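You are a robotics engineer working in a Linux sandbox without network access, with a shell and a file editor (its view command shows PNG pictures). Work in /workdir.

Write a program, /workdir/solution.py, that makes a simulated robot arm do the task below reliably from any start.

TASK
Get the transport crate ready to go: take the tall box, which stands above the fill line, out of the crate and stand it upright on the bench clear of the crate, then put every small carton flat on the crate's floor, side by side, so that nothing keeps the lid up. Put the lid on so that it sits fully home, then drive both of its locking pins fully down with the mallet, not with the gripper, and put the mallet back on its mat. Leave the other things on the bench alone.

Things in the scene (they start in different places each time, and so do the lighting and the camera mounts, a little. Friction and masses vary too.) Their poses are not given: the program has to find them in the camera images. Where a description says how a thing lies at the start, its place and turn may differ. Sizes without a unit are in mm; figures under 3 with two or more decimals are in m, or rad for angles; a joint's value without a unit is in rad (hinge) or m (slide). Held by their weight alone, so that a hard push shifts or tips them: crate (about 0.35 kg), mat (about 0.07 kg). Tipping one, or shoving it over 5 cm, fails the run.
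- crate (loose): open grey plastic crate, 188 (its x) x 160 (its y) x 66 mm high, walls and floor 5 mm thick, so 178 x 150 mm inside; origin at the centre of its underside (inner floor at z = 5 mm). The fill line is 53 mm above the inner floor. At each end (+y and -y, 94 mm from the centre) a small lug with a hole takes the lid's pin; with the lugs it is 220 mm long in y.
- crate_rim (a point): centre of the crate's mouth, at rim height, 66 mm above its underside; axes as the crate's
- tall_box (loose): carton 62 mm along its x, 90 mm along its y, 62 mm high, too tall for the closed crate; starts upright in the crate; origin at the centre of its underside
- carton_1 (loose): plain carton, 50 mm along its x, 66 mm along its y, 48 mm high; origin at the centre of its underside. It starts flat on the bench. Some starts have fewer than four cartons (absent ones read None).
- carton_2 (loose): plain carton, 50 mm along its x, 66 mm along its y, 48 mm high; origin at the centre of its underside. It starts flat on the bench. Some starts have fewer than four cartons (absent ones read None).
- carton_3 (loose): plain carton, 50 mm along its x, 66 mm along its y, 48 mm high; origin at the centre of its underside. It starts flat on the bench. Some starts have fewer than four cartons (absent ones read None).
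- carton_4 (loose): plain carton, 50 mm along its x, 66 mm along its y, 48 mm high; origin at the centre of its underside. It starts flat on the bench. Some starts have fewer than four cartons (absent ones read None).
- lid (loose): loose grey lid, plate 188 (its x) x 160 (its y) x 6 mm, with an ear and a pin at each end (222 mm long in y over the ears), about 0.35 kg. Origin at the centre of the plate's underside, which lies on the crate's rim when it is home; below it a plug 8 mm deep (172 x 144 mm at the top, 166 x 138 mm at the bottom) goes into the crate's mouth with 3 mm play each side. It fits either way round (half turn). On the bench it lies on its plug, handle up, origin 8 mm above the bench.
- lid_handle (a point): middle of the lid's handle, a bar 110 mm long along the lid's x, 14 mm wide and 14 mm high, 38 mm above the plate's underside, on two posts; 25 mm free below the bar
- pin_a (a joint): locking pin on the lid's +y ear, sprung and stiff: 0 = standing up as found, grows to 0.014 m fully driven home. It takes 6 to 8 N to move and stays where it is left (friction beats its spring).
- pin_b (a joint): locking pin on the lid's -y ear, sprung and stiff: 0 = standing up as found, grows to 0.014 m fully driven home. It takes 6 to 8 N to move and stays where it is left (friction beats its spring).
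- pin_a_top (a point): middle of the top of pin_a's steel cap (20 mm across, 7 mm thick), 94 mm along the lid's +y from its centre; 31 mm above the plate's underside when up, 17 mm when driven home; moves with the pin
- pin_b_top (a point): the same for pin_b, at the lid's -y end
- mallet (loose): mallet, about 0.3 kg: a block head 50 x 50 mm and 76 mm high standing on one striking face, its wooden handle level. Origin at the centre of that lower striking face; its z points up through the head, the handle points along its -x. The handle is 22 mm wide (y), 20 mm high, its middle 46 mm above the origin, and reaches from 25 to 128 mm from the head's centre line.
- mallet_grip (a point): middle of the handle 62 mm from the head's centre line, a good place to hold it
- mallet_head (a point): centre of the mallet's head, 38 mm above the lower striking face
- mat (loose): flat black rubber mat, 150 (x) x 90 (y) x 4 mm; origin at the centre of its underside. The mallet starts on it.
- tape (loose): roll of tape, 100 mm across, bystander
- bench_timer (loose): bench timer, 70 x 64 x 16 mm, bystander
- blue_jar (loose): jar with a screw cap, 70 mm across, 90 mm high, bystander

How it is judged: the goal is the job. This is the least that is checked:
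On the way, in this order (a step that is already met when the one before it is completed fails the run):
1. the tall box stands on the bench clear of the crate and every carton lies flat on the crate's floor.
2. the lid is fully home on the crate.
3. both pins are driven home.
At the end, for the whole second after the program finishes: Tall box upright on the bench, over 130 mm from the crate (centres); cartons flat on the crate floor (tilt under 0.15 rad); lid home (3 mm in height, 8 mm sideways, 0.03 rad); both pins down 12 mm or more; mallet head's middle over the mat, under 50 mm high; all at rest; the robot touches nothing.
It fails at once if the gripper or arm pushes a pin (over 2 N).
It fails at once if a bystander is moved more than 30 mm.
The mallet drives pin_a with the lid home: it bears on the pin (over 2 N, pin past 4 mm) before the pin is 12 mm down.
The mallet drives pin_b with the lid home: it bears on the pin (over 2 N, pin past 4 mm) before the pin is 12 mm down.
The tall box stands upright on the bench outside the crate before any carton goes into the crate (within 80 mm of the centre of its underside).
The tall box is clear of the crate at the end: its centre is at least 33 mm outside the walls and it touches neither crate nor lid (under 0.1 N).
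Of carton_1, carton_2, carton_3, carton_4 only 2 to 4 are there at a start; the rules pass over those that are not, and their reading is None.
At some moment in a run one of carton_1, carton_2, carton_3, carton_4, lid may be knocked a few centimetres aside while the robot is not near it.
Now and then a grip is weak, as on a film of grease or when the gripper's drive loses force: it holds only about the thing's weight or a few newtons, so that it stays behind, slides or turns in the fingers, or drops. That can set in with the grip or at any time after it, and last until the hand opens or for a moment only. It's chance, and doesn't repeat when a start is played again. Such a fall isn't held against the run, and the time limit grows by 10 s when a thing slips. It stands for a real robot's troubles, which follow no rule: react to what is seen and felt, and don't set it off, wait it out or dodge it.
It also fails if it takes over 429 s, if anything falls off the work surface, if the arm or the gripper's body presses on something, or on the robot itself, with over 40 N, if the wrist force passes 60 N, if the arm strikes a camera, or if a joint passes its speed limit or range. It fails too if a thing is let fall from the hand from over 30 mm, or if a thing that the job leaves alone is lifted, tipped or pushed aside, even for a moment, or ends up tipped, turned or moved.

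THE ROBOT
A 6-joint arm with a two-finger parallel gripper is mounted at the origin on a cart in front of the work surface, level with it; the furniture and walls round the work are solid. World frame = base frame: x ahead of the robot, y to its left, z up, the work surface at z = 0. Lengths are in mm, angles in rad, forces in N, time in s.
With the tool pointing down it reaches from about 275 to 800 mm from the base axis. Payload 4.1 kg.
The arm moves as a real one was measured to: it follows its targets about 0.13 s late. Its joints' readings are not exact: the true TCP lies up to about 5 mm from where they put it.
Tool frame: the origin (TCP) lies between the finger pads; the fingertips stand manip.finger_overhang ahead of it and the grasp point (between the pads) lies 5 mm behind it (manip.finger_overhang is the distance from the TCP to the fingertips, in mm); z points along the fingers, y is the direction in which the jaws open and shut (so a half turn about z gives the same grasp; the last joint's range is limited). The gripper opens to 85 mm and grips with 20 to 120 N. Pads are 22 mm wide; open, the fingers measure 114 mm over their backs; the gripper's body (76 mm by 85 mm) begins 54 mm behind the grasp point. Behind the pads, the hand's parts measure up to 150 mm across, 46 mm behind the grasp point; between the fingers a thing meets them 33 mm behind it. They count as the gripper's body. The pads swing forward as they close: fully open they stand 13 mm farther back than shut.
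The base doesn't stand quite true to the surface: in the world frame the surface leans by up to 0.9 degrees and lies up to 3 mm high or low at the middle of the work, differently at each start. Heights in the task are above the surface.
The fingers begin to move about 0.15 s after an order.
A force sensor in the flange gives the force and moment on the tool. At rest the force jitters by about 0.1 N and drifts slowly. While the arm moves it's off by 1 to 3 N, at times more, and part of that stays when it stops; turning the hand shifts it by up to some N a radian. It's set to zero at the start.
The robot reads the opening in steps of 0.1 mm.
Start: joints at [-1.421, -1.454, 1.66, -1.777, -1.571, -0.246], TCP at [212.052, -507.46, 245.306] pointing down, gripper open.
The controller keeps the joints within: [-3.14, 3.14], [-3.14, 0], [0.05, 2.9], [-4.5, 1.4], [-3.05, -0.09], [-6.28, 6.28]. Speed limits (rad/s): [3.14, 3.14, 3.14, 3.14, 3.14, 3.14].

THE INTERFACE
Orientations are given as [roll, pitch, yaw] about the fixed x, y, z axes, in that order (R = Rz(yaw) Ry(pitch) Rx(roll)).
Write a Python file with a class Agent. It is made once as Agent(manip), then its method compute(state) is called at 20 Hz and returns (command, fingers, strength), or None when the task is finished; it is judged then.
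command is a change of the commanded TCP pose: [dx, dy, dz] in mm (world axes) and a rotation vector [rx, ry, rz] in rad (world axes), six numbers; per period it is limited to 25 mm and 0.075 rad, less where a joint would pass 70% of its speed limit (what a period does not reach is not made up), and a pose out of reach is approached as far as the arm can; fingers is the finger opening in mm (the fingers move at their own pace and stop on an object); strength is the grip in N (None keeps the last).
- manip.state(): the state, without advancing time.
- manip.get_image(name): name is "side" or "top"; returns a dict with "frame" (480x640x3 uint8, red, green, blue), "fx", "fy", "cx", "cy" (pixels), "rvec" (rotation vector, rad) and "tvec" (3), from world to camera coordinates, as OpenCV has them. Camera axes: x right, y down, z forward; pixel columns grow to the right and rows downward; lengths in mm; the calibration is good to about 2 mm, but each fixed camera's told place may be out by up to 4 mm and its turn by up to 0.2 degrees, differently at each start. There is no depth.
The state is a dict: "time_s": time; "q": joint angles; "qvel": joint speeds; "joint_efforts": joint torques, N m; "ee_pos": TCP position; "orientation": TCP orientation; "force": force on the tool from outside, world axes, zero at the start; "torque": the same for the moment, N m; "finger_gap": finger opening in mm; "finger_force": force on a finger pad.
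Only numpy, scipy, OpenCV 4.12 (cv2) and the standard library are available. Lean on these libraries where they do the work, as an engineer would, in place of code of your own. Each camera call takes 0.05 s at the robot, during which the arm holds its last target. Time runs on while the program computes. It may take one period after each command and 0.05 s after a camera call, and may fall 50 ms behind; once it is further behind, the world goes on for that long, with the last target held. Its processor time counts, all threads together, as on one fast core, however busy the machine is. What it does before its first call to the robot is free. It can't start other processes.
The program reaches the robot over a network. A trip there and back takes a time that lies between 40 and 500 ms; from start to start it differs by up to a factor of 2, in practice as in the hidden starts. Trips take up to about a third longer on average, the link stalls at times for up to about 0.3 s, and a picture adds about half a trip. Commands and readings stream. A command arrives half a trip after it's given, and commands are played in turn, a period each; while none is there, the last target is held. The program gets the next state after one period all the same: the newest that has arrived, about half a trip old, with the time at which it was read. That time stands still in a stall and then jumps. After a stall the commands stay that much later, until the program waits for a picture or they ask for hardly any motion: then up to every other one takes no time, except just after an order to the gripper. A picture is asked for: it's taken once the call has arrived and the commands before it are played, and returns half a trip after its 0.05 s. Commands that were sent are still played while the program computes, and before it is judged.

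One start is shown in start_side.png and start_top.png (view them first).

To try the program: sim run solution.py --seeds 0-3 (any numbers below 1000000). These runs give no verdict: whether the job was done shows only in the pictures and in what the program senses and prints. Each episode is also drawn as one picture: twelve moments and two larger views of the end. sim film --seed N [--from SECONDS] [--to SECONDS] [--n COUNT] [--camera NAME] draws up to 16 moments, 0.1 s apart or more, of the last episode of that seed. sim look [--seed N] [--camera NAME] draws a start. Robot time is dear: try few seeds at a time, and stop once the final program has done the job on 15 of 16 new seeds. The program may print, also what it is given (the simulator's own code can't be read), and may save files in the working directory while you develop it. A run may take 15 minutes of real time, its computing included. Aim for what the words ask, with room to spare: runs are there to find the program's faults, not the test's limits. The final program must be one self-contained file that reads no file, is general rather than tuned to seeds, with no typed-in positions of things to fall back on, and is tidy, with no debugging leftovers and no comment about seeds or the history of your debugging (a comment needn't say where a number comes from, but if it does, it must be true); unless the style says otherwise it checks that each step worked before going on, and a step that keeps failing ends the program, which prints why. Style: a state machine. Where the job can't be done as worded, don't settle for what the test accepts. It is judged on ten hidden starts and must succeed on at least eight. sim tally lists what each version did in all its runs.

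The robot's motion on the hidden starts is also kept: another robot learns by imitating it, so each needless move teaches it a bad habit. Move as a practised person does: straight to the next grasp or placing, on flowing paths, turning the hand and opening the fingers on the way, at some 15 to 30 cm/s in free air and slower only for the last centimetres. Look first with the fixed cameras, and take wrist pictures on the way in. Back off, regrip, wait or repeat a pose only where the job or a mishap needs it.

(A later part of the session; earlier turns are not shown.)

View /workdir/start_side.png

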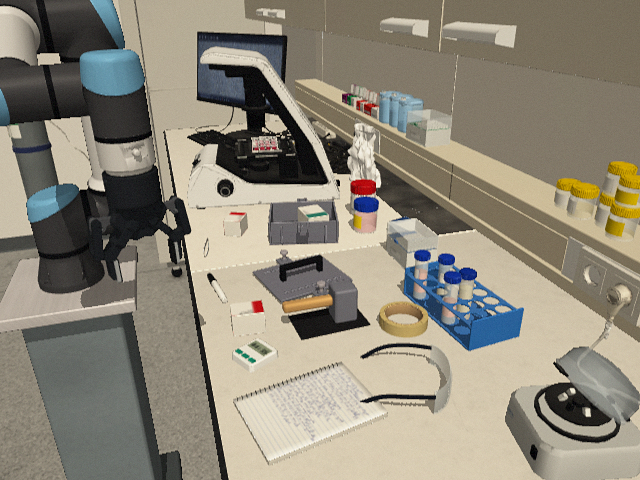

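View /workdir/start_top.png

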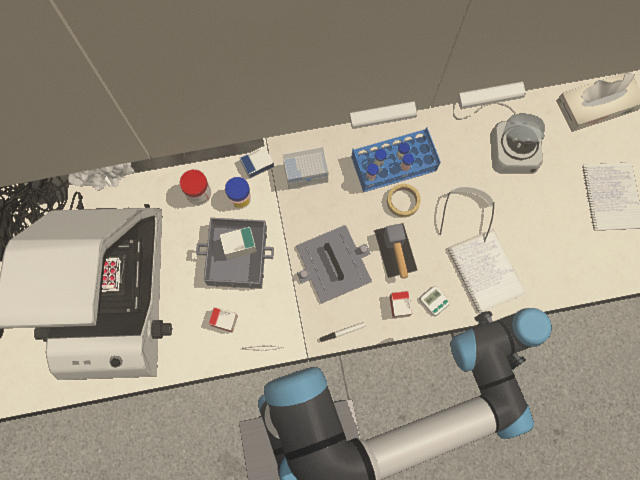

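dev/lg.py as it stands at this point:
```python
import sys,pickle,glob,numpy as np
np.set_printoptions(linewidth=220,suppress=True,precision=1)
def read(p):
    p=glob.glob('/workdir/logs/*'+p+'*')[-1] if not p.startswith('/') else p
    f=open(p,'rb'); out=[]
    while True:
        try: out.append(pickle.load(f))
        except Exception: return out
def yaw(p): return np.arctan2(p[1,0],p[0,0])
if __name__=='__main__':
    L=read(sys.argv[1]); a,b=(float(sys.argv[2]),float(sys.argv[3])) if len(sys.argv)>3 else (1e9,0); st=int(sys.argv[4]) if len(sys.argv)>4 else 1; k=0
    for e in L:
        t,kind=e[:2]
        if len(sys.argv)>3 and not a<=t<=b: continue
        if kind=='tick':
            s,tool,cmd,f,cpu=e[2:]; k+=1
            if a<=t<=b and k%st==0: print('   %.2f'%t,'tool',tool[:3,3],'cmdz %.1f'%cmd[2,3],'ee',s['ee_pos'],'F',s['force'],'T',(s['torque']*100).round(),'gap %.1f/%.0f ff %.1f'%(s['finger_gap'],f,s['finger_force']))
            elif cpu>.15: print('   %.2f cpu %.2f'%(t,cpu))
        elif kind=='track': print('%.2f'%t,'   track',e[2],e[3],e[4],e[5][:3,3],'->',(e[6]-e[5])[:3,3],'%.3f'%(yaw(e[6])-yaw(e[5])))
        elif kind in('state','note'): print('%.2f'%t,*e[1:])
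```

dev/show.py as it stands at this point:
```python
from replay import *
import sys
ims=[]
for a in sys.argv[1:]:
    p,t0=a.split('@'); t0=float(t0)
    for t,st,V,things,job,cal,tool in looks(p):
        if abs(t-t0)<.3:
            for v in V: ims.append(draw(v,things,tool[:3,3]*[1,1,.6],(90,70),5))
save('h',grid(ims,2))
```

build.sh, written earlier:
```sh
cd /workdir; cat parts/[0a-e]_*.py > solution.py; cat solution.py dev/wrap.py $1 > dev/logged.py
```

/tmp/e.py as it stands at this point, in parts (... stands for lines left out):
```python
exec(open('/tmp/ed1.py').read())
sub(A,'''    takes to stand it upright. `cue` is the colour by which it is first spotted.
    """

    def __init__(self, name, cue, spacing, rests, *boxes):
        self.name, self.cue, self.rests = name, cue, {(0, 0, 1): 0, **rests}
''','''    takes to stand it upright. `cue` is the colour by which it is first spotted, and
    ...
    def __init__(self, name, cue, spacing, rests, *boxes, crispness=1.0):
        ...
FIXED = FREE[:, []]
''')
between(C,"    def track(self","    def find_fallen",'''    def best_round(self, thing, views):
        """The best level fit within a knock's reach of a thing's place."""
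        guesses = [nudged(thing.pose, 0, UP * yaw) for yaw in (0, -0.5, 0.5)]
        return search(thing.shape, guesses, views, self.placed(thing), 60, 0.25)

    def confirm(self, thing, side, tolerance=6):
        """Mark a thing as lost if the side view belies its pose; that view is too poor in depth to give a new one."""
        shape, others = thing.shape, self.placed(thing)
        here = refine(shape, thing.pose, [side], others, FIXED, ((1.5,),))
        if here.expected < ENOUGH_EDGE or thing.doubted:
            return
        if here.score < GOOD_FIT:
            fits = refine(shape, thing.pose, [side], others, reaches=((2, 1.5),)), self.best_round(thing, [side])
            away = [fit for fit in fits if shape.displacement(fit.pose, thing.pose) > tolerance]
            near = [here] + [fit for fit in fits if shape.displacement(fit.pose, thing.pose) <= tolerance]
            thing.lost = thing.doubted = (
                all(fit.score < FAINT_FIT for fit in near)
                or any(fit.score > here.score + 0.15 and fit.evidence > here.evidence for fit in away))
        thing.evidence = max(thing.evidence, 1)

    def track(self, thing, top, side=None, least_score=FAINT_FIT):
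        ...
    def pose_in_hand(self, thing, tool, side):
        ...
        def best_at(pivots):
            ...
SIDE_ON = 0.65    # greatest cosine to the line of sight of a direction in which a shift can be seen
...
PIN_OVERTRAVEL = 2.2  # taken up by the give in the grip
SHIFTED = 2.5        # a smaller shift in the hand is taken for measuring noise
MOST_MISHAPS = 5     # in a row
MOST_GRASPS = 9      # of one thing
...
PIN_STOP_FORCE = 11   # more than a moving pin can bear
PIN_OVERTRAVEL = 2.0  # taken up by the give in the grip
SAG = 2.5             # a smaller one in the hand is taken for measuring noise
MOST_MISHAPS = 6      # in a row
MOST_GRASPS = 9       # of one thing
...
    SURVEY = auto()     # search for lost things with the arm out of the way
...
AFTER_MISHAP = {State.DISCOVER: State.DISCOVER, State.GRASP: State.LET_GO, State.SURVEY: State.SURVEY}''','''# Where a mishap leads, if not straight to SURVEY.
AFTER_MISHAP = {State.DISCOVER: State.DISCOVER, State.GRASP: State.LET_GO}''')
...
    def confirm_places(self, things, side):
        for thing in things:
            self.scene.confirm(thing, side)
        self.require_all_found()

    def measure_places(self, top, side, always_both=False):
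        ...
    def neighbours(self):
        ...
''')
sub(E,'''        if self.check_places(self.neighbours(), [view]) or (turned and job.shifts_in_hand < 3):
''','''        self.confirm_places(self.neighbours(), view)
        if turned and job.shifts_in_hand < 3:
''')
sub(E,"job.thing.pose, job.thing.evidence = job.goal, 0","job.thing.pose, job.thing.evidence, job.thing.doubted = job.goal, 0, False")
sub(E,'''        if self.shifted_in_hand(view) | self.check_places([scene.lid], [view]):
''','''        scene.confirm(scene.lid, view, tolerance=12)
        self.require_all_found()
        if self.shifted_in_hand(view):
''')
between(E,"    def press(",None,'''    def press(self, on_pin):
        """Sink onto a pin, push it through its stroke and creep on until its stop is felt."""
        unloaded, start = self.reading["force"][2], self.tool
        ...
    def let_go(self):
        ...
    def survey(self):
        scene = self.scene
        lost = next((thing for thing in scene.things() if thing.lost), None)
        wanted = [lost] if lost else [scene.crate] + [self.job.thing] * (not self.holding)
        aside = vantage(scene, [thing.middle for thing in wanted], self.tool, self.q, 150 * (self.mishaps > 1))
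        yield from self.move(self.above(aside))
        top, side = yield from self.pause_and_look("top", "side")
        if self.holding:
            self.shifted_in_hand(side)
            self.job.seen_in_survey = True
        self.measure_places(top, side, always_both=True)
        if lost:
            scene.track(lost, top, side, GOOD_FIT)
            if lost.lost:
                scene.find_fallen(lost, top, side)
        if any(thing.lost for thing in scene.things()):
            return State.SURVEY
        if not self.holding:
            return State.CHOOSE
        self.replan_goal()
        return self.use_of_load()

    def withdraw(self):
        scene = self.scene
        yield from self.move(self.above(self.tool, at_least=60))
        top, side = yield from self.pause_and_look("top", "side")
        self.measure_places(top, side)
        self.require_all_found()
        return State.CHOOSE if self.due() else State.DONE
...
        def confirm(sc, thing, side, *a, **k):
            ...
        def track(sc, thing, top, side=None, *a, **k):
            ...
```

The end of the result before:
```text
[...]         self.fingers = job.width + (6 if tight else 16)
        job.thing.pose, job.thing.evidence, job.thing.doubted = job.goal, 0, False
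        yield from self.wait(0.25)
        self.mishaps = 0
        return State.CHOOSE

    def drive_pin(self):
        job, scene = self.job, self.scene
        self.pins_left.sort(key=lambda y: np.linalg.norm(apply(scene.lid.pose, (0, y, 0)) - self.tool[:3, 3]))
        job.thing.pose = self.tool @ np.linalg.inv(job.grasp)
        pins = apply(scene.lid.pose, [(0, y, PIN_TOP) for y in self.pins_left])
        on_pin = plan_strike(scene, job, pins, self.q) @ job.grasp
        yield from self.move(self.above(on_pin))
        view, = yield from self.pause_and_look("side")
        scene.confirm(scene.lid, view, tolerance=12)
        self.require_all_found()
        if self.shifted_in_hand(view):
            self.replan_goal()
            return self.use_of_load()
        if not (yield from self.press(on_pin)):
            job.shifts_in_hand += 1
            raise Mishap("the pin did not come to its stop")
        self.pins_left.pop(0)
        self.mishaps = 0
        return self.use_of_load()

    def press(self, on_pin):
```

```bash
cd /workdir; cat > /tmp/e.py <<'E'
exec(open('/tmp/ed1.py').read())
sub(E,'''    def withdraw(self):
        scene = self.scene
''','''    def withdraw(self):
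''')
E
python /tmp/e.py && sh build.sh && time sim run dev/logged.py --seeds 2-5
```

```text
seed 2: ran (65.5 s, 1.7 s of it while the program computed)
  peaks (forces smoothed over 0.04 s; joint_speed as a share of its limit): {'wrist_N': 11.67, 'joint_speed': 0.49}
  printed:
    log /workdir/logs/1799222391_384.pkl
    64.0 s, the crate is packed, closed and locked, and the mallet is on its mat
seed 3: ran (53.23 s, 1.69 s of it while the program computed)
  peaks (forces smoothed over 0.04 s; joint_speed as a share of its limit): {'wrist_N': 12.04, 'joint_speed': 0.37}
  printed:
    log /workdir/logs/1799222391_134.pkl
    51.7 s, the crate is packed, closed and locked, and the mallet is on its mat
seed 4: ran (61.25 s, 1.88 s of it while the program computed)
  peaks (forces smoothed over 0.04 s; joint_speed as a share of its limit): {'wrist_N': 12.68, 'joint_speed': 0.42}
  printed:
    log /workdir/logs/1799222391_650.pkl
    59.7 s, the crate is packed, closed and locked, and the mallet is on its mat
seed 5: ran (72.35 s, 1.2 s of it while the program computed)
  peaks (forces smoothed over 0.04 s; joint_speed as a share of its limit): {'wrist_N': 10.93, 'joint_speed': 0.39}
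  printed:
    log /workdir/logs/1799222391_938.pkl
    66.3 s, WITHDRAW: the mallet is not where it was
    70.8 s, the crate is packed, closed and locked, and the mallet is on its mat
seed 2 drawn, picture: /workdir/pics/film_47_2.png
seed 3 drawn, picture: /workdir/pics/film_47_3.png
seed 4 drawn, picture: /workdir/pics/film_47_4.png
seed 5 drawn, picture: /workdir/pics/film_47_5.png
4 run

real	3m47.473s
user	0m0.062s
sys	0m0.005s
```

```bash
cd /workdir/dev; export OMP_NUM_THREADS=1 OPENBLAS_NUM_THREADS=1; python lg.py 391_938 | awk '$1>40' | cut -c1-170; python show.py 391_938@66.3 391_938@70.8
```

View /workdir/pics/h.png

```text
43.16    track CONFIRM lid [] ok 0.81/82 [612.5 170.2   8. ] -> [0. 0. 0.] 0.000
43.16 state grasp lid
43.92    track carton ['top', 'side'] ok 0.87/93 0.87/94 [ 553.2 -283.6    5. ] -> [-0.9 -0.9  0. ] -0.007
43.92    track mallet ['top'] ok 0.96/34 [ 586.2 -441.1    4. ] -> [0. 0. 0.] 0.000
43.92    track mat ['top'] ok 0.93/29 [ 550.  -442.6   -0. ] -> [0. 0. 0.] 0.000
43.92    track tall box ['top'] ok 0.93/57 [665.8 -64.5   0. ] -> [0. 0. 0.] 0.000
43.92    track carton ['top'] ok 0.86/132 [ 622.  -288.9    5. ] -> [0. 0. 0.] 0.000
43.92    track crate ['top'] ok 0.92/125 [ 591.9 -251.4    0. ] -> [0. 0. 0.] 0.000
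43.92    track carton ['top'] ok 0.88/126 [ 630.2 -218.5    5. ] -> [0. 0. 0.] 0.000
43.92    track carton ['top'] ok 0.88/127 [ 560.  -211.8    5. ] -> [0. 0. 0.] 0.000
43.92 state carry lid
46.83    track INHAND lid [] 0.84/65 0.84/65 [ 591.7 -251.5   91. ] -> [ 0.2 -0.   0.9] 0.000
46.83 state set_down lid
47.69 state choose lid
47.69 state approach mallet
49.76    track CONFIRM mallet [] ok 0.69/27 0.73/27 0.74/28 0.52/32 [ 586.2 -441.     4. ] -> [0. 0. 0.] 0.000
49.76 state grasp mallet
   49.76 cpu 0.16
51.27    track lid ['top', 'side'] ok 0.90/84 0.90/84 [ 591.8 -251.5   66. ] -> [0.1 0.4 0. ] -0.004
51.27    track mat ['top'] ok  [ 550.1 -442.6   -0. ] -> [0. 0. 0.] 0.000
51.27    track tall box ['top'] ok 0.93/59 [665.9 -64.5   0. ] -> [-0.  0.  0.] 0.000
51.27    track carton ['top'] ok  [ 552.3 -284.5    5. ] -> [0. 0. 0.] 0.000
51.27    track carton ['top'] ok  [ 622.1 -288.9    5. ] -> [0. 0. 0.] 0.000
51.27    track crate ['top'] ok 0.92/67 [ 591.9 -251.4    0. ] -> [0. 0. 0.] 0.000
51.27    track carton ['top'] ok  [ 630.2 -218.5    5. ] -> [0. 0. 0.] 0.000
51.27    track carton ['top'] ok  [ 560.  -211.9    5. ] -> [0. 0. 0.] 0.000
51.27 state drive_pin mallet
53.17    track CONFIRM lid [] ok 0.76/40 [ 591.9 -251.2   66. ] -> [0. 0. 0.] 0.000
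53.17    track INHAND mallet [] 0.86/26 0.88/26 [ 581.4 -344.6  140.3] -> [ 0.2 -0.   1. ] 0.000
55.68 state drive_pin mallet
57.91    track CONFIRM lid [] ok 0.76/58 [ 591.9 -251.2   66. ] -> [0. 0. 0.] 0.000
57.91    track INHAND mallet [] 0.83/33 0.91/31 [ 602.5 -157.8  140.6] -> [ 0.  -0.   2.1] 0.000
60.30 state carry mallet
62.97    track INHAND mallet [] 0.79/16 0.85/16 [ 586.3 -440.9   72.5] -> [ 1.  -0.   2.6] 0.000
62.97 state set_down mallet
64.21 state choose mallet
64.21 state withdraw mallet
66.27    track CONFIRM mallet [] LOST 0.52/29 0.68/29 0.72/30 0.69/29 [ 586.5 -441.     4. ] -> [0. 0. 0.] 0.000
66.27    track mallet ['top', 'side'] LOST 0.52/29 0.68/29 0.72/30 0.69/29 [ 586.5 -441.     4. ] -> [0. 0. 0.] 0.000
66.27    track mat ['top'] ok  [ 550.1 -442.6   -0. ] -> [0. 0. 0.] 0.000
66.27    track tall box ['top'] ok 0.93/59 [665.9 -64.5   0. ] -> [0. 0. 0.] 0.000
66.27    track lid ['top'] ok 0.76/66 0.86/50 [ 592.  -251.3   66. ] -> [ 3.7 -6.6  0. ] 0.005
66.27    track carton ['top'] ok  [ 552.4 -284.6    5. ] -> [0. 0. 0.] 0.000
66.27    track carton ['top'] ok  [ 622.2 -289.     5. ] -> [0. 0. 0.] 0.000
66.27    track crate ['top'] ok 0.85/79 0.86/76 [ 592.  -251.5    0. ] -> [ 1.3 -2.6  0. ] -0.001
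66.27    track carton ['top'] ok  [ 630.3 -218.6    5. ] -> [0. 0. 0.] 0.000
66.27    track carton ['top'] ok  [ 560.1 -211.9    5. ] -> [0. 0. 0.] 0.000
66.27 note WITHDRAW: the mallet is not where it was
66.27 state survey mallet
   66.27 cpu 0.37
68.67    track mat ['top', 'side'] ok 0.75/67 0.82/78 [ 550.  -442.6   -0. ] -> [-0.1  0.2  0. ] -0.001
68.67    track lid ['top', 'side'] ok 0.81/106 0.81/103 [ 595.7 -257.8   66. ] -> [-0.1  0.   0. ] 0.001
68.67    track tall box ['top', 'side'] ok 0.93/139 0.93/139 0.94/141 [665.9 -64.5   0. ] -> [-0.4  1.2  0. ] 0.017
68.67    track crate ['top', 'side'] ok 0.88/123 0.88/126 [ 593.3 -254.     0. ] -> [-0.1  0.2  0. ] -0.000
68.67    track CONFIRM carton [] ok 0.00/0 [ 552.3 -284.6    5. ] -> [0. 0. 0.] 0.000
68.67    track carton ['top', 'side'] ok 0.00/0 [ 552.3 -284.6    5. ] -> [0. 0. 0.] 0.000
68.67    track CONFIRM carton [] ok 0.00/0 [ 622.1 -288.9    5. ] -> [0. 0. 0.] 0.000
68.67    track carton ['top', 'side'] ok 0.00/0 [ 622.1 -288.9    5. ] -> [0. 0. 0.] 0.000
68.67    track CONFIRM carton [] ok 0.00/0 [ 630.3 -218.5    5. ] -> [0. 0. 0.] 0.000
68.67    track carton ['top', 'side'] ok 0.00/0 [ 630.3 -218.5    5. ] -> [0. 0. 0.] 0.000
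68.67    track CONFIRM carton [] ok 0.00/0 [ 560.1 -211.9    5. ] -> [0. 0. 0.] 0.000
68.67    track carton ['top', 'side'] ok 0.00/0 [ 560.1 -211.9    5. ] -> [0. 0. 0.] 0.000
68.67    track mallet ['top', 'side'] ok 0.93/63 0.92/63 0.96/63 [ 586.4 -441.     4. ] -> [-1.8  1.2  0. ] 0.009
68.67 state choose mallet
68.67 state withdraw mallet
   68.67 cpu 0.35
70.84    track mat ['top'] ok 0.93/29 [ 549.9 -442.5   -0. ] -> [0. 0. 0.] 0.000
70.84    track mallet ['top'] ok 0.97/34 [ 584.6 -439.8    4. ] -> [0. 0. 0.] 0.000
70.84    track carton ['top'] ok  [ 552.3 -284.6    5. ] -> [0. 0. 0.] 0.000
70.84    track lid ['top'] ok 0.87/51 [ 595.5 -257.8   66. ] -> [0. 0. 0.] 0.000
70.84    track crate ['top'] ok 0.87/76 [ 593.2 -253.8    0. ] -> [0. 0. 0.] 0.000
70.84    track tall box ['top'] ok 0.93/60 0.93/59 [665.5 -63.2   0. ] -> [ 0.4 -1.3  0. ] -0.018
70.84    track carton ['top'] ok  [ 622.1 -288.9    5. ] -> [0. 0. 0.] 0.000
70.84    track carton ['top'] ok  [ 630.2 -218.5    5. ] -> [0. 0. 0.] 0.000
70.84    track carton ['top'] ok  [ 560.  -211.9    5. ] -> [0. 0. 0.] 0.000
70.84 note the crate is packed, closed and locked, and the mallet is on its mat
   70.84 cpu 0.16
```

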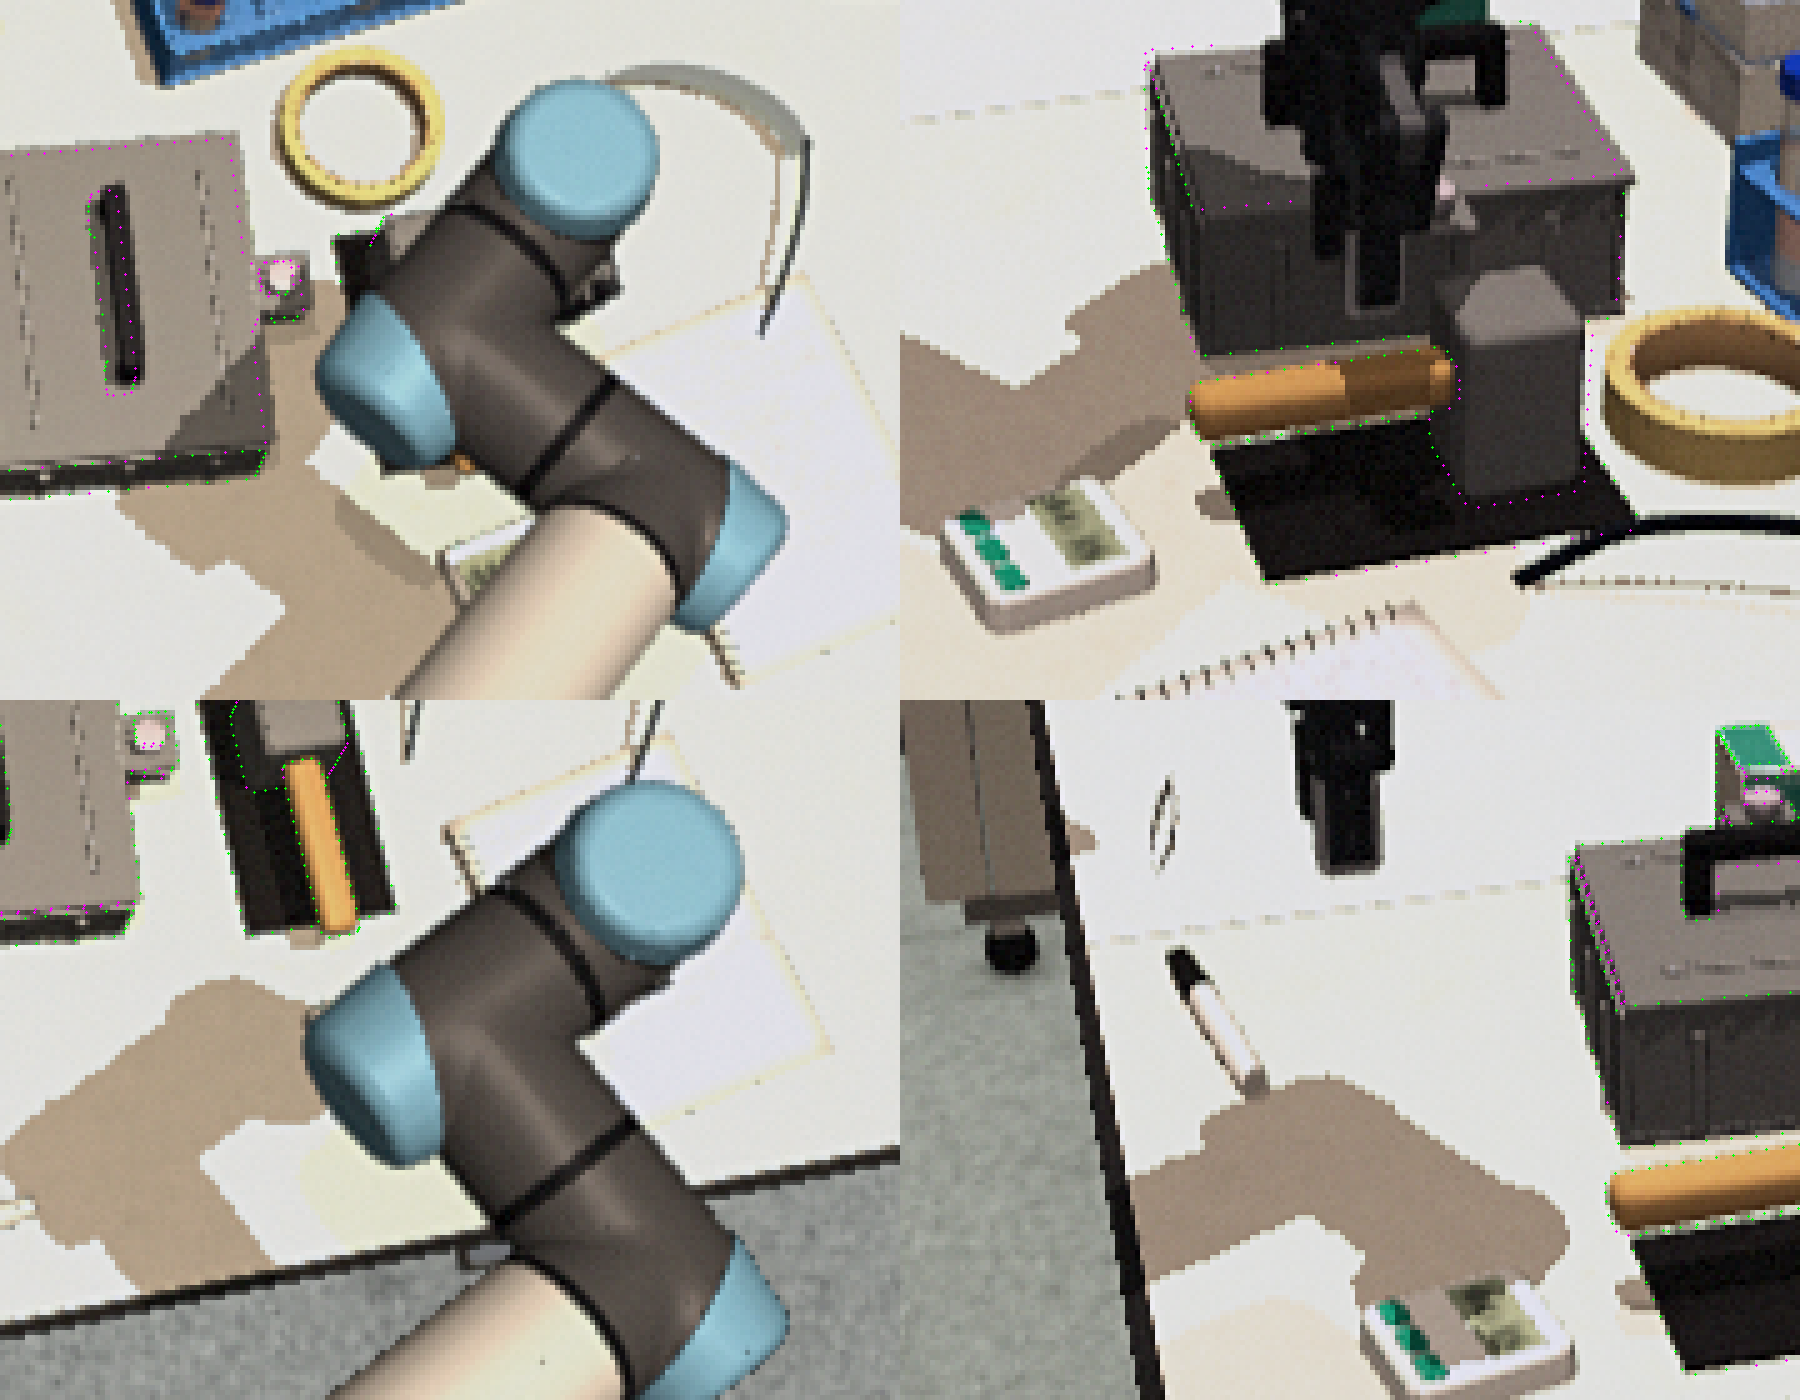

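```bash
cd /workdir; cat > /tmp/e.py <<'E'
exec(open('/tmp/ed1.py').read())
sub(C,"def confirm(self, thing, side, tolerance=6):","def confirm(self, thing, side, tolerance=3 * MOVED):")
sub(E,"            self.scene.confirm(thing, side)\n","            self.scene.confirm(thing, side, tolerance=1.5 * MOVED)\n")
sub(E,"scene.confirm(scene.lid, view, tolerance=12)","scene.confirm(scene.lid, view)")
sub(E,'''        if not self.holding:
            return State.CHOOSE
        self.replan_goal()''','''        if not self.holding:
            return State.CHOOSE if self.due() else State.DONE
        self.replan_goal()''')
E
python /tmp/e.py; cat > dev/x_drop.py <<'E'

_L = Agent
class Agent(_L):
    """Opens the fingers for a moment during the first carry of the chosen things."""
    WHICH = ("tall box", "carton")
    def __init__(self, m):
        super().__init__(m); self.rng = np.random.default_rng(); self.count = 0; self.dropped = set(); self.at = None
    def compute(self, s):
        r = super().compute(s)
        if r is None: return r
        if self.holding and self.at is None and self.job.thing not in self.dropped and self.job.thing.shape.name in self.WHICH:
            self.dropped.add(self.job.thing); self.at = self.count + int(self.rng.integers(8, 38))
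        self.count += 1
        if self.at is not None and self.count >= self.at:
            if self.count == self.at: self.put('note', 'INJECT'); print('inject', self.job.thing.shape.name, s['time_s'], self.tool[:3, 3].round())
            if self.count >= self.at + 3: self.at = None
            return r[0], self.job.width + 8, r[2]
        return r
E
sh build.sh dev/x_drop.py && time sim run dev/logged.py --seeds 8-9
```

```text
seed 8: stopped at 155.79 s: the program stopped with an error, or used up its computing time (155.79 s, 14.13 s of it while the program computed)
  peaks (forces smoothed over 0.04 s; joint_speed as a share of its limit): {'wrist_N': 5.73, 'joint_speed': 0.53}
  printed:
    Traceback (most recent call last):
      File "/workdir/dev/logged.py", line 1819, in compute
        r = super().compute(s)
      File "/workdir/dev/logged.py", line 1808, in compute
        r = super().compute(s)
      File "/workdir/dev/logged.py", line 1396, in compute
        tool = next(self.machine, None)
      File "/workdir/dev/logged.py", line 1409, in run
        state = result if isinstance(result, State) else (yield from result)
                                                          ^^^^^^^^^^^^^^^^^
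      File "/workdir/dev/logged.py", line 1615, in grasp
        top, = yield from self.pause_and_look("top")
               ^^^^^^^^^^^^^^^^^^^^^^^^^^^^^^^^^^^^^
      File "/workdir/dev/logged.py", line 1554, in pause_and_look
        return self.look(*names)
               ~~~~~~~~~^^^^^^^^
      File "/workdir/dev/logged.py", line 1803, in look
        v = super().look(*names)
      File "/workdir/dev/logged.py", line 1434, in look
        images = {name: self.manip.get_image(name) for name in names}
                        ~~~~~~~~~~~~~~~~~~~~^^^^^^
      File "/workdir/dev/logged.py", line 1763, in get_image
        s.a.put('img', n, d, s.m.state())
        ~~~~~~~^^^^^^^^^^^^^^^^^^^^^^^^^^
      File "/workdir/dev/logged.py", line 1799, in put
        _pk.dump((self.reading['time_s'], *a), self.f); self.f.flush()
        ~~~~~~~~^^^^^^^^^^^^^^^^^^^^^^^^^^^^^^^^^^^^^^
    OSError: [Errno 27] File too large
    log /workdir/logs/1799222659_11.pkl
    inject tall box 8.1833 [580. 156. 127.]
    9.2 s, CARRY: the tall box slipped out of the fingers
    inject carton 23.5333 [520. -24.  90.]
    24.6 s, CARRY: the carton slipped out of the fingers
    inject carton 31.9083 [504. 175. 130.]
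    33.4 s, CARRY: the carton slipped out of the fingers
    inject carton 58.2583 [572.  87. 130.]
    59.6 s, CARRY: the carton slipped out of the fingers
    67.3 s, APPROACH: the carton is not where it was
    76.8 s, CARRY: the carton does not show in the hand
    79.1 s, SURVEY: the carton does not show in the hand
    81.7 s, the carton has shifted in the fingers
    88.7 s, GRASP: the carton is not where it was
    inject carton 96.6417 [543.  -7. 130.]
    97.7 s, CARRY: the carton slipped out of the fingers
    108.5 s, CARRY: the carton is not where it was
seed 9: ran (88.35 s, 2.93 s of it while the program computed)
  peaks (forces smoothed over 0.04 s; joint_speed as a share of its limit): {'wrist_N': 10.36, 'joint_speed': 0.45}
  printed:
    log /workdir/logs/1799222659_400.pkl
    inject tall box 6.8917 [ 508. -175.  142.]
    7.8 s, CARRY: the tall box slipped out of the fingers
    inject carton 31.2917 [ 345. -317.   90.]
    32.2 s, CARRY: the carton slipped out of the fingers
    inject carton 38.4 [493. -26.  79.]
    39.3 s, CARRY: the carton slipped out of the fingers
    45.8 s, CARRY: the carton slipped out of the fingers
    86.9 s, the crate is packed, closed and locked, and the mallet is on its mat
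seed 8 drawn, picture: /workdir/pics/film_49_8.png
seed 9 drawn, picture: /workdir/pics/film_49_9.png
2 run

real	8m4.809s
user	0m0.058s
sys	0m0.012s
```

View /workdir/pics/film_49_8.png

```bash
cd /workdir/dev; export OMP_NUM_THREADS=1 OPENBLAS_NUM_THREADS=1; python lg.py 659_11 | grep -v "track.*'top'.* ok" | cut -c1-170; ls -la ../logs | tail -3
```

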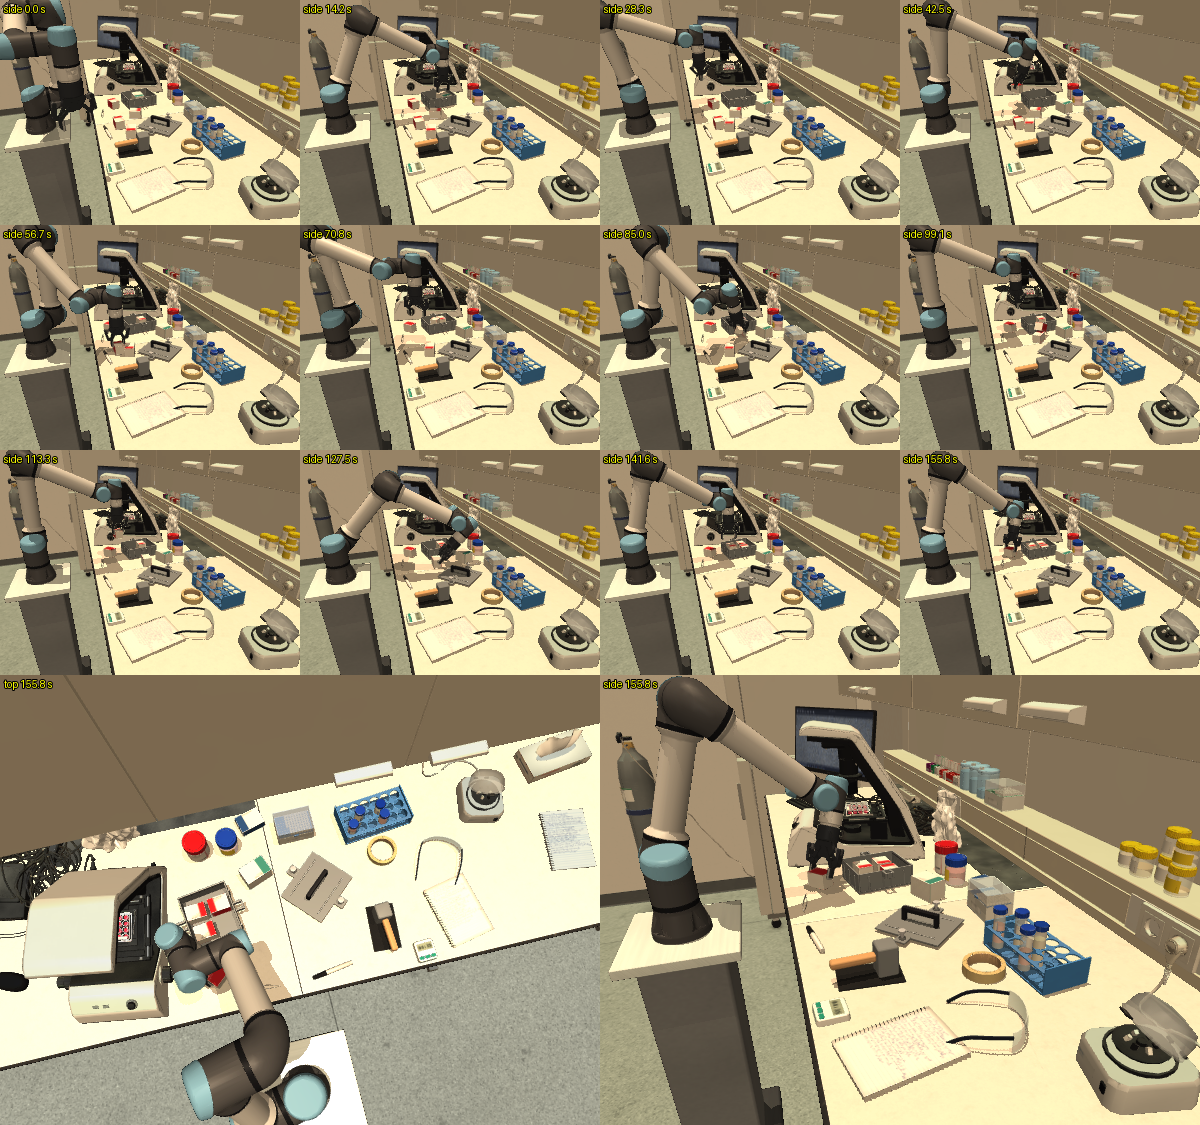

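```text
0.00 state discover None
1.03 state choose None
1.03 state approach tall box
   1.03 cpu 2.67
6.32    track CONFIRM tall box [] ok 0.81/62 [579.4 157.    5. ] -> [0. 0. 0.] 0.000
6.32 state grasp tall box
7.67 state carry tall box
8.18 note INJECT
9.22 note CARRY: the tall box slipped out of the fingers
9.22 state survey tall box
11.53    track CONFIRM lid [] ok 0.49/95 0.52/95 0.52/95 0.36/93 [ 614.6 -187.9    8. ] -> [0. 0. 0.] 0.000
11.53    track CONFIRM carton [] ok 0.84/123 [ 404.6 -120.6    0. ] -> [0. 0. 0.] 0.000
11.53 state choose tall box
11.53 state approach tall box
   11.53 cpu 1.48
14.22    track CONFIRM tall box [] ok 0.78/57 [616.9 149.    5. ] -> [0. 0. 0.] 0.000
14.22 state grasp tall box
15.68 state carry tall box
   15.68 cpu 0.39
18.18    track INHAND tall box [] 0.79/56 0.79/56 [703.9   0.   35. ] -> [ 0.  -0.   0.9] 0.000
18.18 state set_down tall box
19.12 state choose tall box
19.12 state approach carton
   19.12 cpu 0.73
21.53    track CONFIRM carton [] ok 0.58/67 0.59/67 0.59/67 0.55/67 [515.1 -35.4   0. ] -> [0. 0. 0.] 0.000
21.53    track CONFIRM lid [] ok 0.56/94 0.62/94 0.62/94 0.28/95 [ 614.6 -188.1    8. ] -> [0. 0. 0.] 0.000
21.53 state grasp carton
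   21.53 cpu 0.39
23.13 state carry carton
   23.13 cpu 0.16
23.53 note INJECT
24.58 note CARRY: the carton slipped out of the fingers
24.58 state survey carton
27.34 state choose carton
27.34 state approach carton
   27.34 cpu 1.66
29.54    track CONFIRM carton [] ok 0.83/130 [416.8 149.6   0. ] -> [0. 0. 0.] 0.000
29.54 state grasp carton
30.96 state carry carton
   30.96 cpu 0.40
31.91 note INJECT
33.36 note CARRY: the carton slipped out of the fingers
33.36 state survey carton
36.12    track CONFIRM carton [] ok 0.69/75 0.72/75 0.69/78 0.63/67 [519.3 -22.1   0. ] -> [0. 0. 0.] 0.000
36.12    track CONFIRM carton [] ok 0.52/87 0.52/87 0.53/113 0.53/66 [ 455.3 -159.8    0. ] -> [0. 0. 0.] 0.000
36.12    track CONFIRM tall box [] ok 0.85/66 [703.9   0.2   0. ] -> [0. 0. 0.] 0.000
36.12    track CONFIRM carton [] ok 0.79/119 [ 404.4 -120.3   -0. ] -> [0. 0. 0.] 0.000
36.12    track carton ['top', 'side'] LOST 0.11/220 0.38/196 0.21/178 0.38/197 0.34/193 [614.5 206.5   5. ] -> [0. 0. 0.] 0.000
36.12 state choose carton
36.12 state approach carton
   36.12 cpu 2.48
39.14    track CONFIRM carton [] ok 0.82/86 [540.7 180.6  30. ] -> [0. 0. 0.] 0.000
39.14 state grasp carton
40.83 state carry carton
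   40.83 cpu 0.24
43.22    track INHAND carton [] 0.82/33 0.84/20 [383.  167.1  60.1] -> [-1.1  1.1  3.1] 0.000
43.22 state set_down carton
44.17 state choose carton
44.17 state approach carton
   44.17 cpu 0.88
46.65    track CONFIRM carton [] ok 0.56/70 0.56/70 0.56/72 0.59/74 [519.2 -22.2   0. ] -> [0. 0. 0.] 0.000
46.65 state grasp carton
   46.65 cpu 0.16
48.17 state carry carton
   48.17 cpu 0.15
50.52    track INHAND carton [] 0.75/52 0.76/50 [614.7 206.6  83. ] -> [ 0.  -0.   0.7] 0.000
50.52 state set_down carton
51.83 state choose carton
51.83 state approach carton
   51.83 cpu 0.90
55.10    track CONFIRM carton [] ok 0.71/119 0.71/119 0.71/119 0.52/69 [ 404.3 -120.4   -0. ] -> [0. 0. 0.] 0.000
55.10    track CONFIRM carton [] ok 0.75/85 0.74/85 0.71/63 0.74/85 [ 455.2 -159.9    0. ] -> [0. 0. 0.] 0.000
55.10 state grasp carton
   55.10 cpu 0.28
56.65 state carry carton
   56.65 cpu 0.17
58.26 note INJECT
59.57 note CARRY: the carton slipped out of the fingers
59.57 state survey carton
   59.57 cpu 0.15
62.33    track CONFIRM carton [] ok 0.58/84 0.58/84 0.56/109 0.60/68 [ 455.4 -159.8    0. ] -> [0. 0. 0.] 0.000
62.33    track CONFIRM lid [] ok 0.55/94 0.60/94 0.61/94 0.18/90 [ 614.9 -187.8    8. ] -> [0. 0. 0.] 0.000
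62.33    track carton ['top', 'side'] LOST 0.08/190 0.26/148 0.28/148 0.09/182 0.10/110 [625.1 135.1   5. ] -> [0. 0. 0.] 0.000
62.33 state choose carton
62.33 state approach carton
   62.33 cpu 7.84
67.31    track CONFIRM carton [] LOST 0.20/19 0.20/19 0.23/63 0.40/19 [542.7 175.   38. ] -> [0. 0. 0.] 0.000
67.31    track CONFIRM carton [] ok 0.35/56 0.37/56 0.36/59 0.32/55 [614.3 213.5   5. ] -> [0. 0. 0.] 0.000
67.31 note APPROACH: the carton is not where it was
67.31 state survey carton
   67.31 cpu 0.28
70.20 state choose carton
70.20 state approach carton
   70.20 cpu 1.30
72.88    track CONFIRM carton [] ok 0.24/19 [543.1 175.5  38. ] -> [0. 0. 0.] 0.000
72.88    track CONFIRM carton [] ok 0.46/40 0.48/40 0.47/39 0.45/42 [614.2 213.6   5. ] -> [0. 0. 0.] 0.000
72.88 state grasp carton
   72.88 cpu 0.15
74.43 state carry carton
   74.43 cpu 0.22
76.75    track INHAND carton [] NONE 0.07/55 0.09/57 0.10/57 0.08/56 0.09/56 [533.4   7.1  68. ] -> [0. 0. 0.] 0.000
76.75 note CARRY: the carton does not show in the hand
76.75 state survey carton
   76.75 cpu 0.18
79.11    track INHAND carton [] NONE 0.25/46 0.26/43 0.26/43 0.26/43 0.26/43 [461.3 -84.9 164.6] -> [0. 0. 0.] 0.000
79.11 note SURVEY: the carton does not show in the hand
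79.11 state survey carton
   79.11 cpu 0.23
81.67    track INHAND carton [] 0.32/42 0.32/42 0.32/42 0.47/51 0.32/42 [641.4 -84.9 164.5] -> [ -9.8 -12.1   0.1] 0.000
81.67 note the carton has shifted in the fingers
81.67    track CONFIRM carton [] ok 0.63/84 0.65/84 0.65/109 0.56/65 [ 455.3 -159.8    0. ] -> [0. 0. 0.] 0.000
81.67    track CONFIRM lid [] ok 0.48/94 0.51/94 0.53/100 0.17/92 [ 614.8 -187.8    8. ] -> [0. 0. 0.] 0.000
81.67 state carry carton
   81.67 cpu 0.84
83.69    track INHAND carton [] NONE 0.25/52 0.22/49 0.28/46 0.23/49 0.25/48 [533.4   7.1  68.1] -> [0. 0. 0.] 0.000
83.69    track CONFIRM lid [] ok 0.56/94 0.63/94 0.63/93 0.25/92 [ 614.8 -187.8    8. ] -> [0. 0. 0.] 0.000
83.69 state set_down carton
   83.69 cpu 0.42
84.79 state choose carton
84.79 state approach carton
   84.79 cpu 0.64
87.05    track CONFIRM carton [] ok 0.60/84 0.61/84 0.61/109 0.60/60 [ 455.2 -159.8    0. ] -> [0. 0. 0.] 0.000
87.05    track CONFIRM lid [] ok 0.58/94 0.64/94 0.65/100 0.29/96 [ 614.8 -187.8    8. ] -> [0. 0. 0.] 0.000
87.05 state grasp carton
   87.05 cpu 0.44
88.66    track carton ['top', 'side'] LOST 0.43/75 0.51/70 0.52/70 0.41/73 0.52/73 [533.4   7.1  33. ] -> [0. 0. 0.] 0.000
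88.66 note GRASP: the carton is not where it was
88.66 state let_go carton
   88.66 cpu 0.23
89.24 state survey carton
91.56    track CONFIRM mat [] ok 0.91/28 [ 432.8 -365.9    0. ] -> [0. 0. 0.] 0.000
91.56    track CONFIRM carton [] ok 0.82/84 [ 455.2 -159.8    0. ] -> [0. 0. 0.] 0.000
91.56    track carton ['top', 'side'] LOST 0.34/96 0.40/96 0.40/96 0.32/93 0.42/92 [533.3   7.1  33. ] -> [0. 0. 0.] 0.000
91.56 state choose carton
91.56 state approach carton
   91.56 cpu 2.43
93.95    track CONFIRM carton [] ok 0.63/84 0.64/84 0.62/109 0.59/60 [ 455.2 -159.8    0. ] -> [0. 0. 0.] 0.000
93.95    track CONFIRM lid [] ok 0.58/94 0.64/94 0.65/100 0.30/96 [ 614.7 -187.8    8. ] -> [0. 0. 0.] 0.000
93.95 state grasp carton
   93.95 cpu 0.40
95.54 state carry carton
96.64 note INJECT
97.69 note CARRY: the carton slipped out of the fingers
97.69 state survey carton
100.55    track CONFIRM carton [] ok 0.81/106 [381.4 165.3  25. ] -> [0. 0. 0.] 0.000
100.55    track carton ['top', 'side'] LOST 0.19/136 0.30/206 0.45/121 0.30/205 0.31/186 [579.7  56.    0. ] -> [0. 0. 0.] 0.000
100.55 state choose carton
100.55 state approach carton
   100.55 cpu 3.13
104.16    track CONFIRM carton [] ok 0.49/77 0.51/77 0.50/71 0.48/78 [538.7 -23.    0. ] -> [0. 0. 0.] 0.000
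104.16    track CONFIRM lid [] ok 0.57/94 0.61/94 0.62/93 0.26/93 [ 614.8 -187.8    8. ] -> [0. 0. 0.] 0.000
104.16    track CONFIRM carton [] ok 0.64/26 0.66/26 0.69/32 0.66/25 [557.6  15.3  44. ] -> [0. 0. 0.] 0.000
104.16 state grasp carton
   104.16 cpu 0.41
105.88 state carry carton
108.48    track INHAND carton [] 0.67/61 0.74/62 [624.9 135.2  83. ] -> [-0.  -0.   1.2] 0.000
108.48    track CONFIRM carton [] ok 0.80/33 [614.3 213.7   5. ] -> [0. 0. 0.] 0.000
108.48    track CONFIRM carton [] LOST 0.03/97 0.03/97 0.48/104 0.47/113 [557.6  15.3  44. ] -> [0. 0. 0.] 0.000
108.48 note CARRY: the carton is not where it was
108.48 state survey carton
   108.48 cpu 0.28
111.49    track INHAND carton [] 0.76/61 0.76/59 [358.3 211.9 140.9] -> [-0.   0.   0.6] 0.000
111.49    track CONFIRM carton [] ok 0.79/106 [381.3 165.3  25. ] -> [0. 0. 0.] 0.000
111.49    track carton ['top', 'side'] LOST 0.04/165 0.12/102 0.15/164 0.05/154 [557.6  15.3  44. ] -> [0. 0. 0.] 0.000
111.49 state carry carton
   111.49 cpu 1.60
114.47    track INHAND carton [] 0.64/61 0.70/62 [624.9 135.2  83. ] -> [-0.   0.   0.8] 0.000
114.47    track CONFIRM carton [] ok 0.80/33 [614.3 213.7   5. ] -> [0. 0. 0.] 0.000
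114.47 state set_down carton
115.77 state choose carton
115.77 state approach carton
   115.77 cpu 0.74
118.75    track CONFIRM carton [] ok 0.42/39 [564.1 -14.8  25.1] -> [0. 0. 0.] 0.000
118.75    track CONFIRM tall box [] ok 0.75/63 0.79/63 0.79/64 0.80/69 [703.7   0.2   0. ] -> [0. 0. 0.] 0.000
118.75    track CONFIRM lid [] ok 0.50/93 0.57/93 0.57/92 0.33/91 [ 614.7 -187.8    8. ] -> [0. 0. 0.] 0.000
118.75 state grasp carton
   118.75 cpu 0.44
120.36 state carry carton
   120.36 cpu 0.44
122.24    track INHAND carton [] 0.57/33 0.54/32 0.54/32 0.54/32 0.32/33 [504.  -15.1  60.1] -> [ 0.2 -0.   2. ] 0.000
122.24    track CONFIRM lid [] ok 0.52/94 0.57/94 0.57/93 0.26/82 [ 614.7 -187.7    8. ] -> [0. 0. 0.] 0.000
122.24 state set_down carton
   122.24 cpu 0.40
123.38 state choose carton
123.38 state approach carton
   123.38 cpu 0.60
125.58    track CONFIRM carton [] ok 0.87/42 [504.  -15.1  25.1] -> [0. 0. 0.] 0.000
125.58    track CONFIRM lid [] ok 0.49/94 0.56/94 0.56/93 0.29/92 [ 614.6 -187.7    8. ] -> [0. 0. 0.] 0.000
125.58 state grasp carton
   125.58 cpu 0.24
127.19 state carry carton
   127.19 cpu 0.51
131.02    track INHAND carton [] 0.87/56 0.87/53 [528. -16.  35.] -> [-1.9  0.1 -1.2] 0.000
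131.02 state set_down carton
131.97 state choose carton
131.97 state approach carton
   131.97 cpu 0.48
135.28    track CONFIRM carton [] ok 0.70/84 0.72/84 0.71/85 0.71/84 [528. -16.   0.] -> [0. 0. 0.] 0.000
135.28 state grasp carton
   135.28 cpu 0.17
136.75 state carry carton
   136.75 cpu 0.34
139.10    track INHAND carton [] 0.72/54 0.74/52 [545.1 196.9  83. ] -> [ 0.  -0.   1.1] 0.000
139.10    track CONFIRM carton [] ok 0.76/61 [614.1 213.7   5. ] -> [0. 0. 0.] 0.000
139.10    track CONFIRM carton [] ok 0.67/66 0.69/66 0.69/64 0.66/65 [624.2 136.6   5. ] -> [0. 0. 0.] 0.000
139.10 state set_down carton
   139.10 cpu 0.17
140.46 state choose carton
140.46 state approach carton
   140.46 cpu 0.36
143.01    track CONFIRM carton [] ok 0.59/106 0.59/106 0.59/106 0.59/106 [381.2 165.3  25. ] -> [0. 0. 0.] 0.000
143.01 state grasp carton
144.53 state carry carton
   144.53 cpu 0.50
145.86    track INHAND carton [] 0.56/62 0.57/63 [381.9 168.2  58.8] -> [-0.7 -0.6 -2.3] 0.000
145.86 state set_down carton
146.82 state choose carton
146.82 state approach carton
   146.82 cpu 0.33
148.33    track CONFIRM carton [] ok 0.60/106 0.60/106 0.59/106 0.60/106 [381.9 168.2  25. ] -> [0. 0. 0.] 0.000
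148.33 state grasp carton
   148.33 cpu 0.18
149.85 state carry carton
   149.85 cpu 0.54
151.53    track INHAND carton [] 0.58/62 0.59/61 [382.  168.2  60. ] -> [0.  0.  0.1] 0.000
151.53 state set_down carton
152.48 state choose carton
152.48 state approach carton
   152.48 cpu 0.32
154.07    track CONFIRM carton [] ok 0.60/106 0.60/106 0.60/106 0.60/106 [381.9 168.2  25. ] -> [0. 0. 0.] 0.000
154.07 state grasp carton
   154.07 cpu 0.18
-rw-r--r-- 1 agent agent 29854656 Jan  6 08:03 1799222391_938.pkl
-rw-r--r-- 1 agent agent 67108864 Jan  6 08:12 1799222659_11.pkl
-rw-r--r-- 1 agent agent 38457737 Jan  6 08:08 1799222659_400.pkl
```

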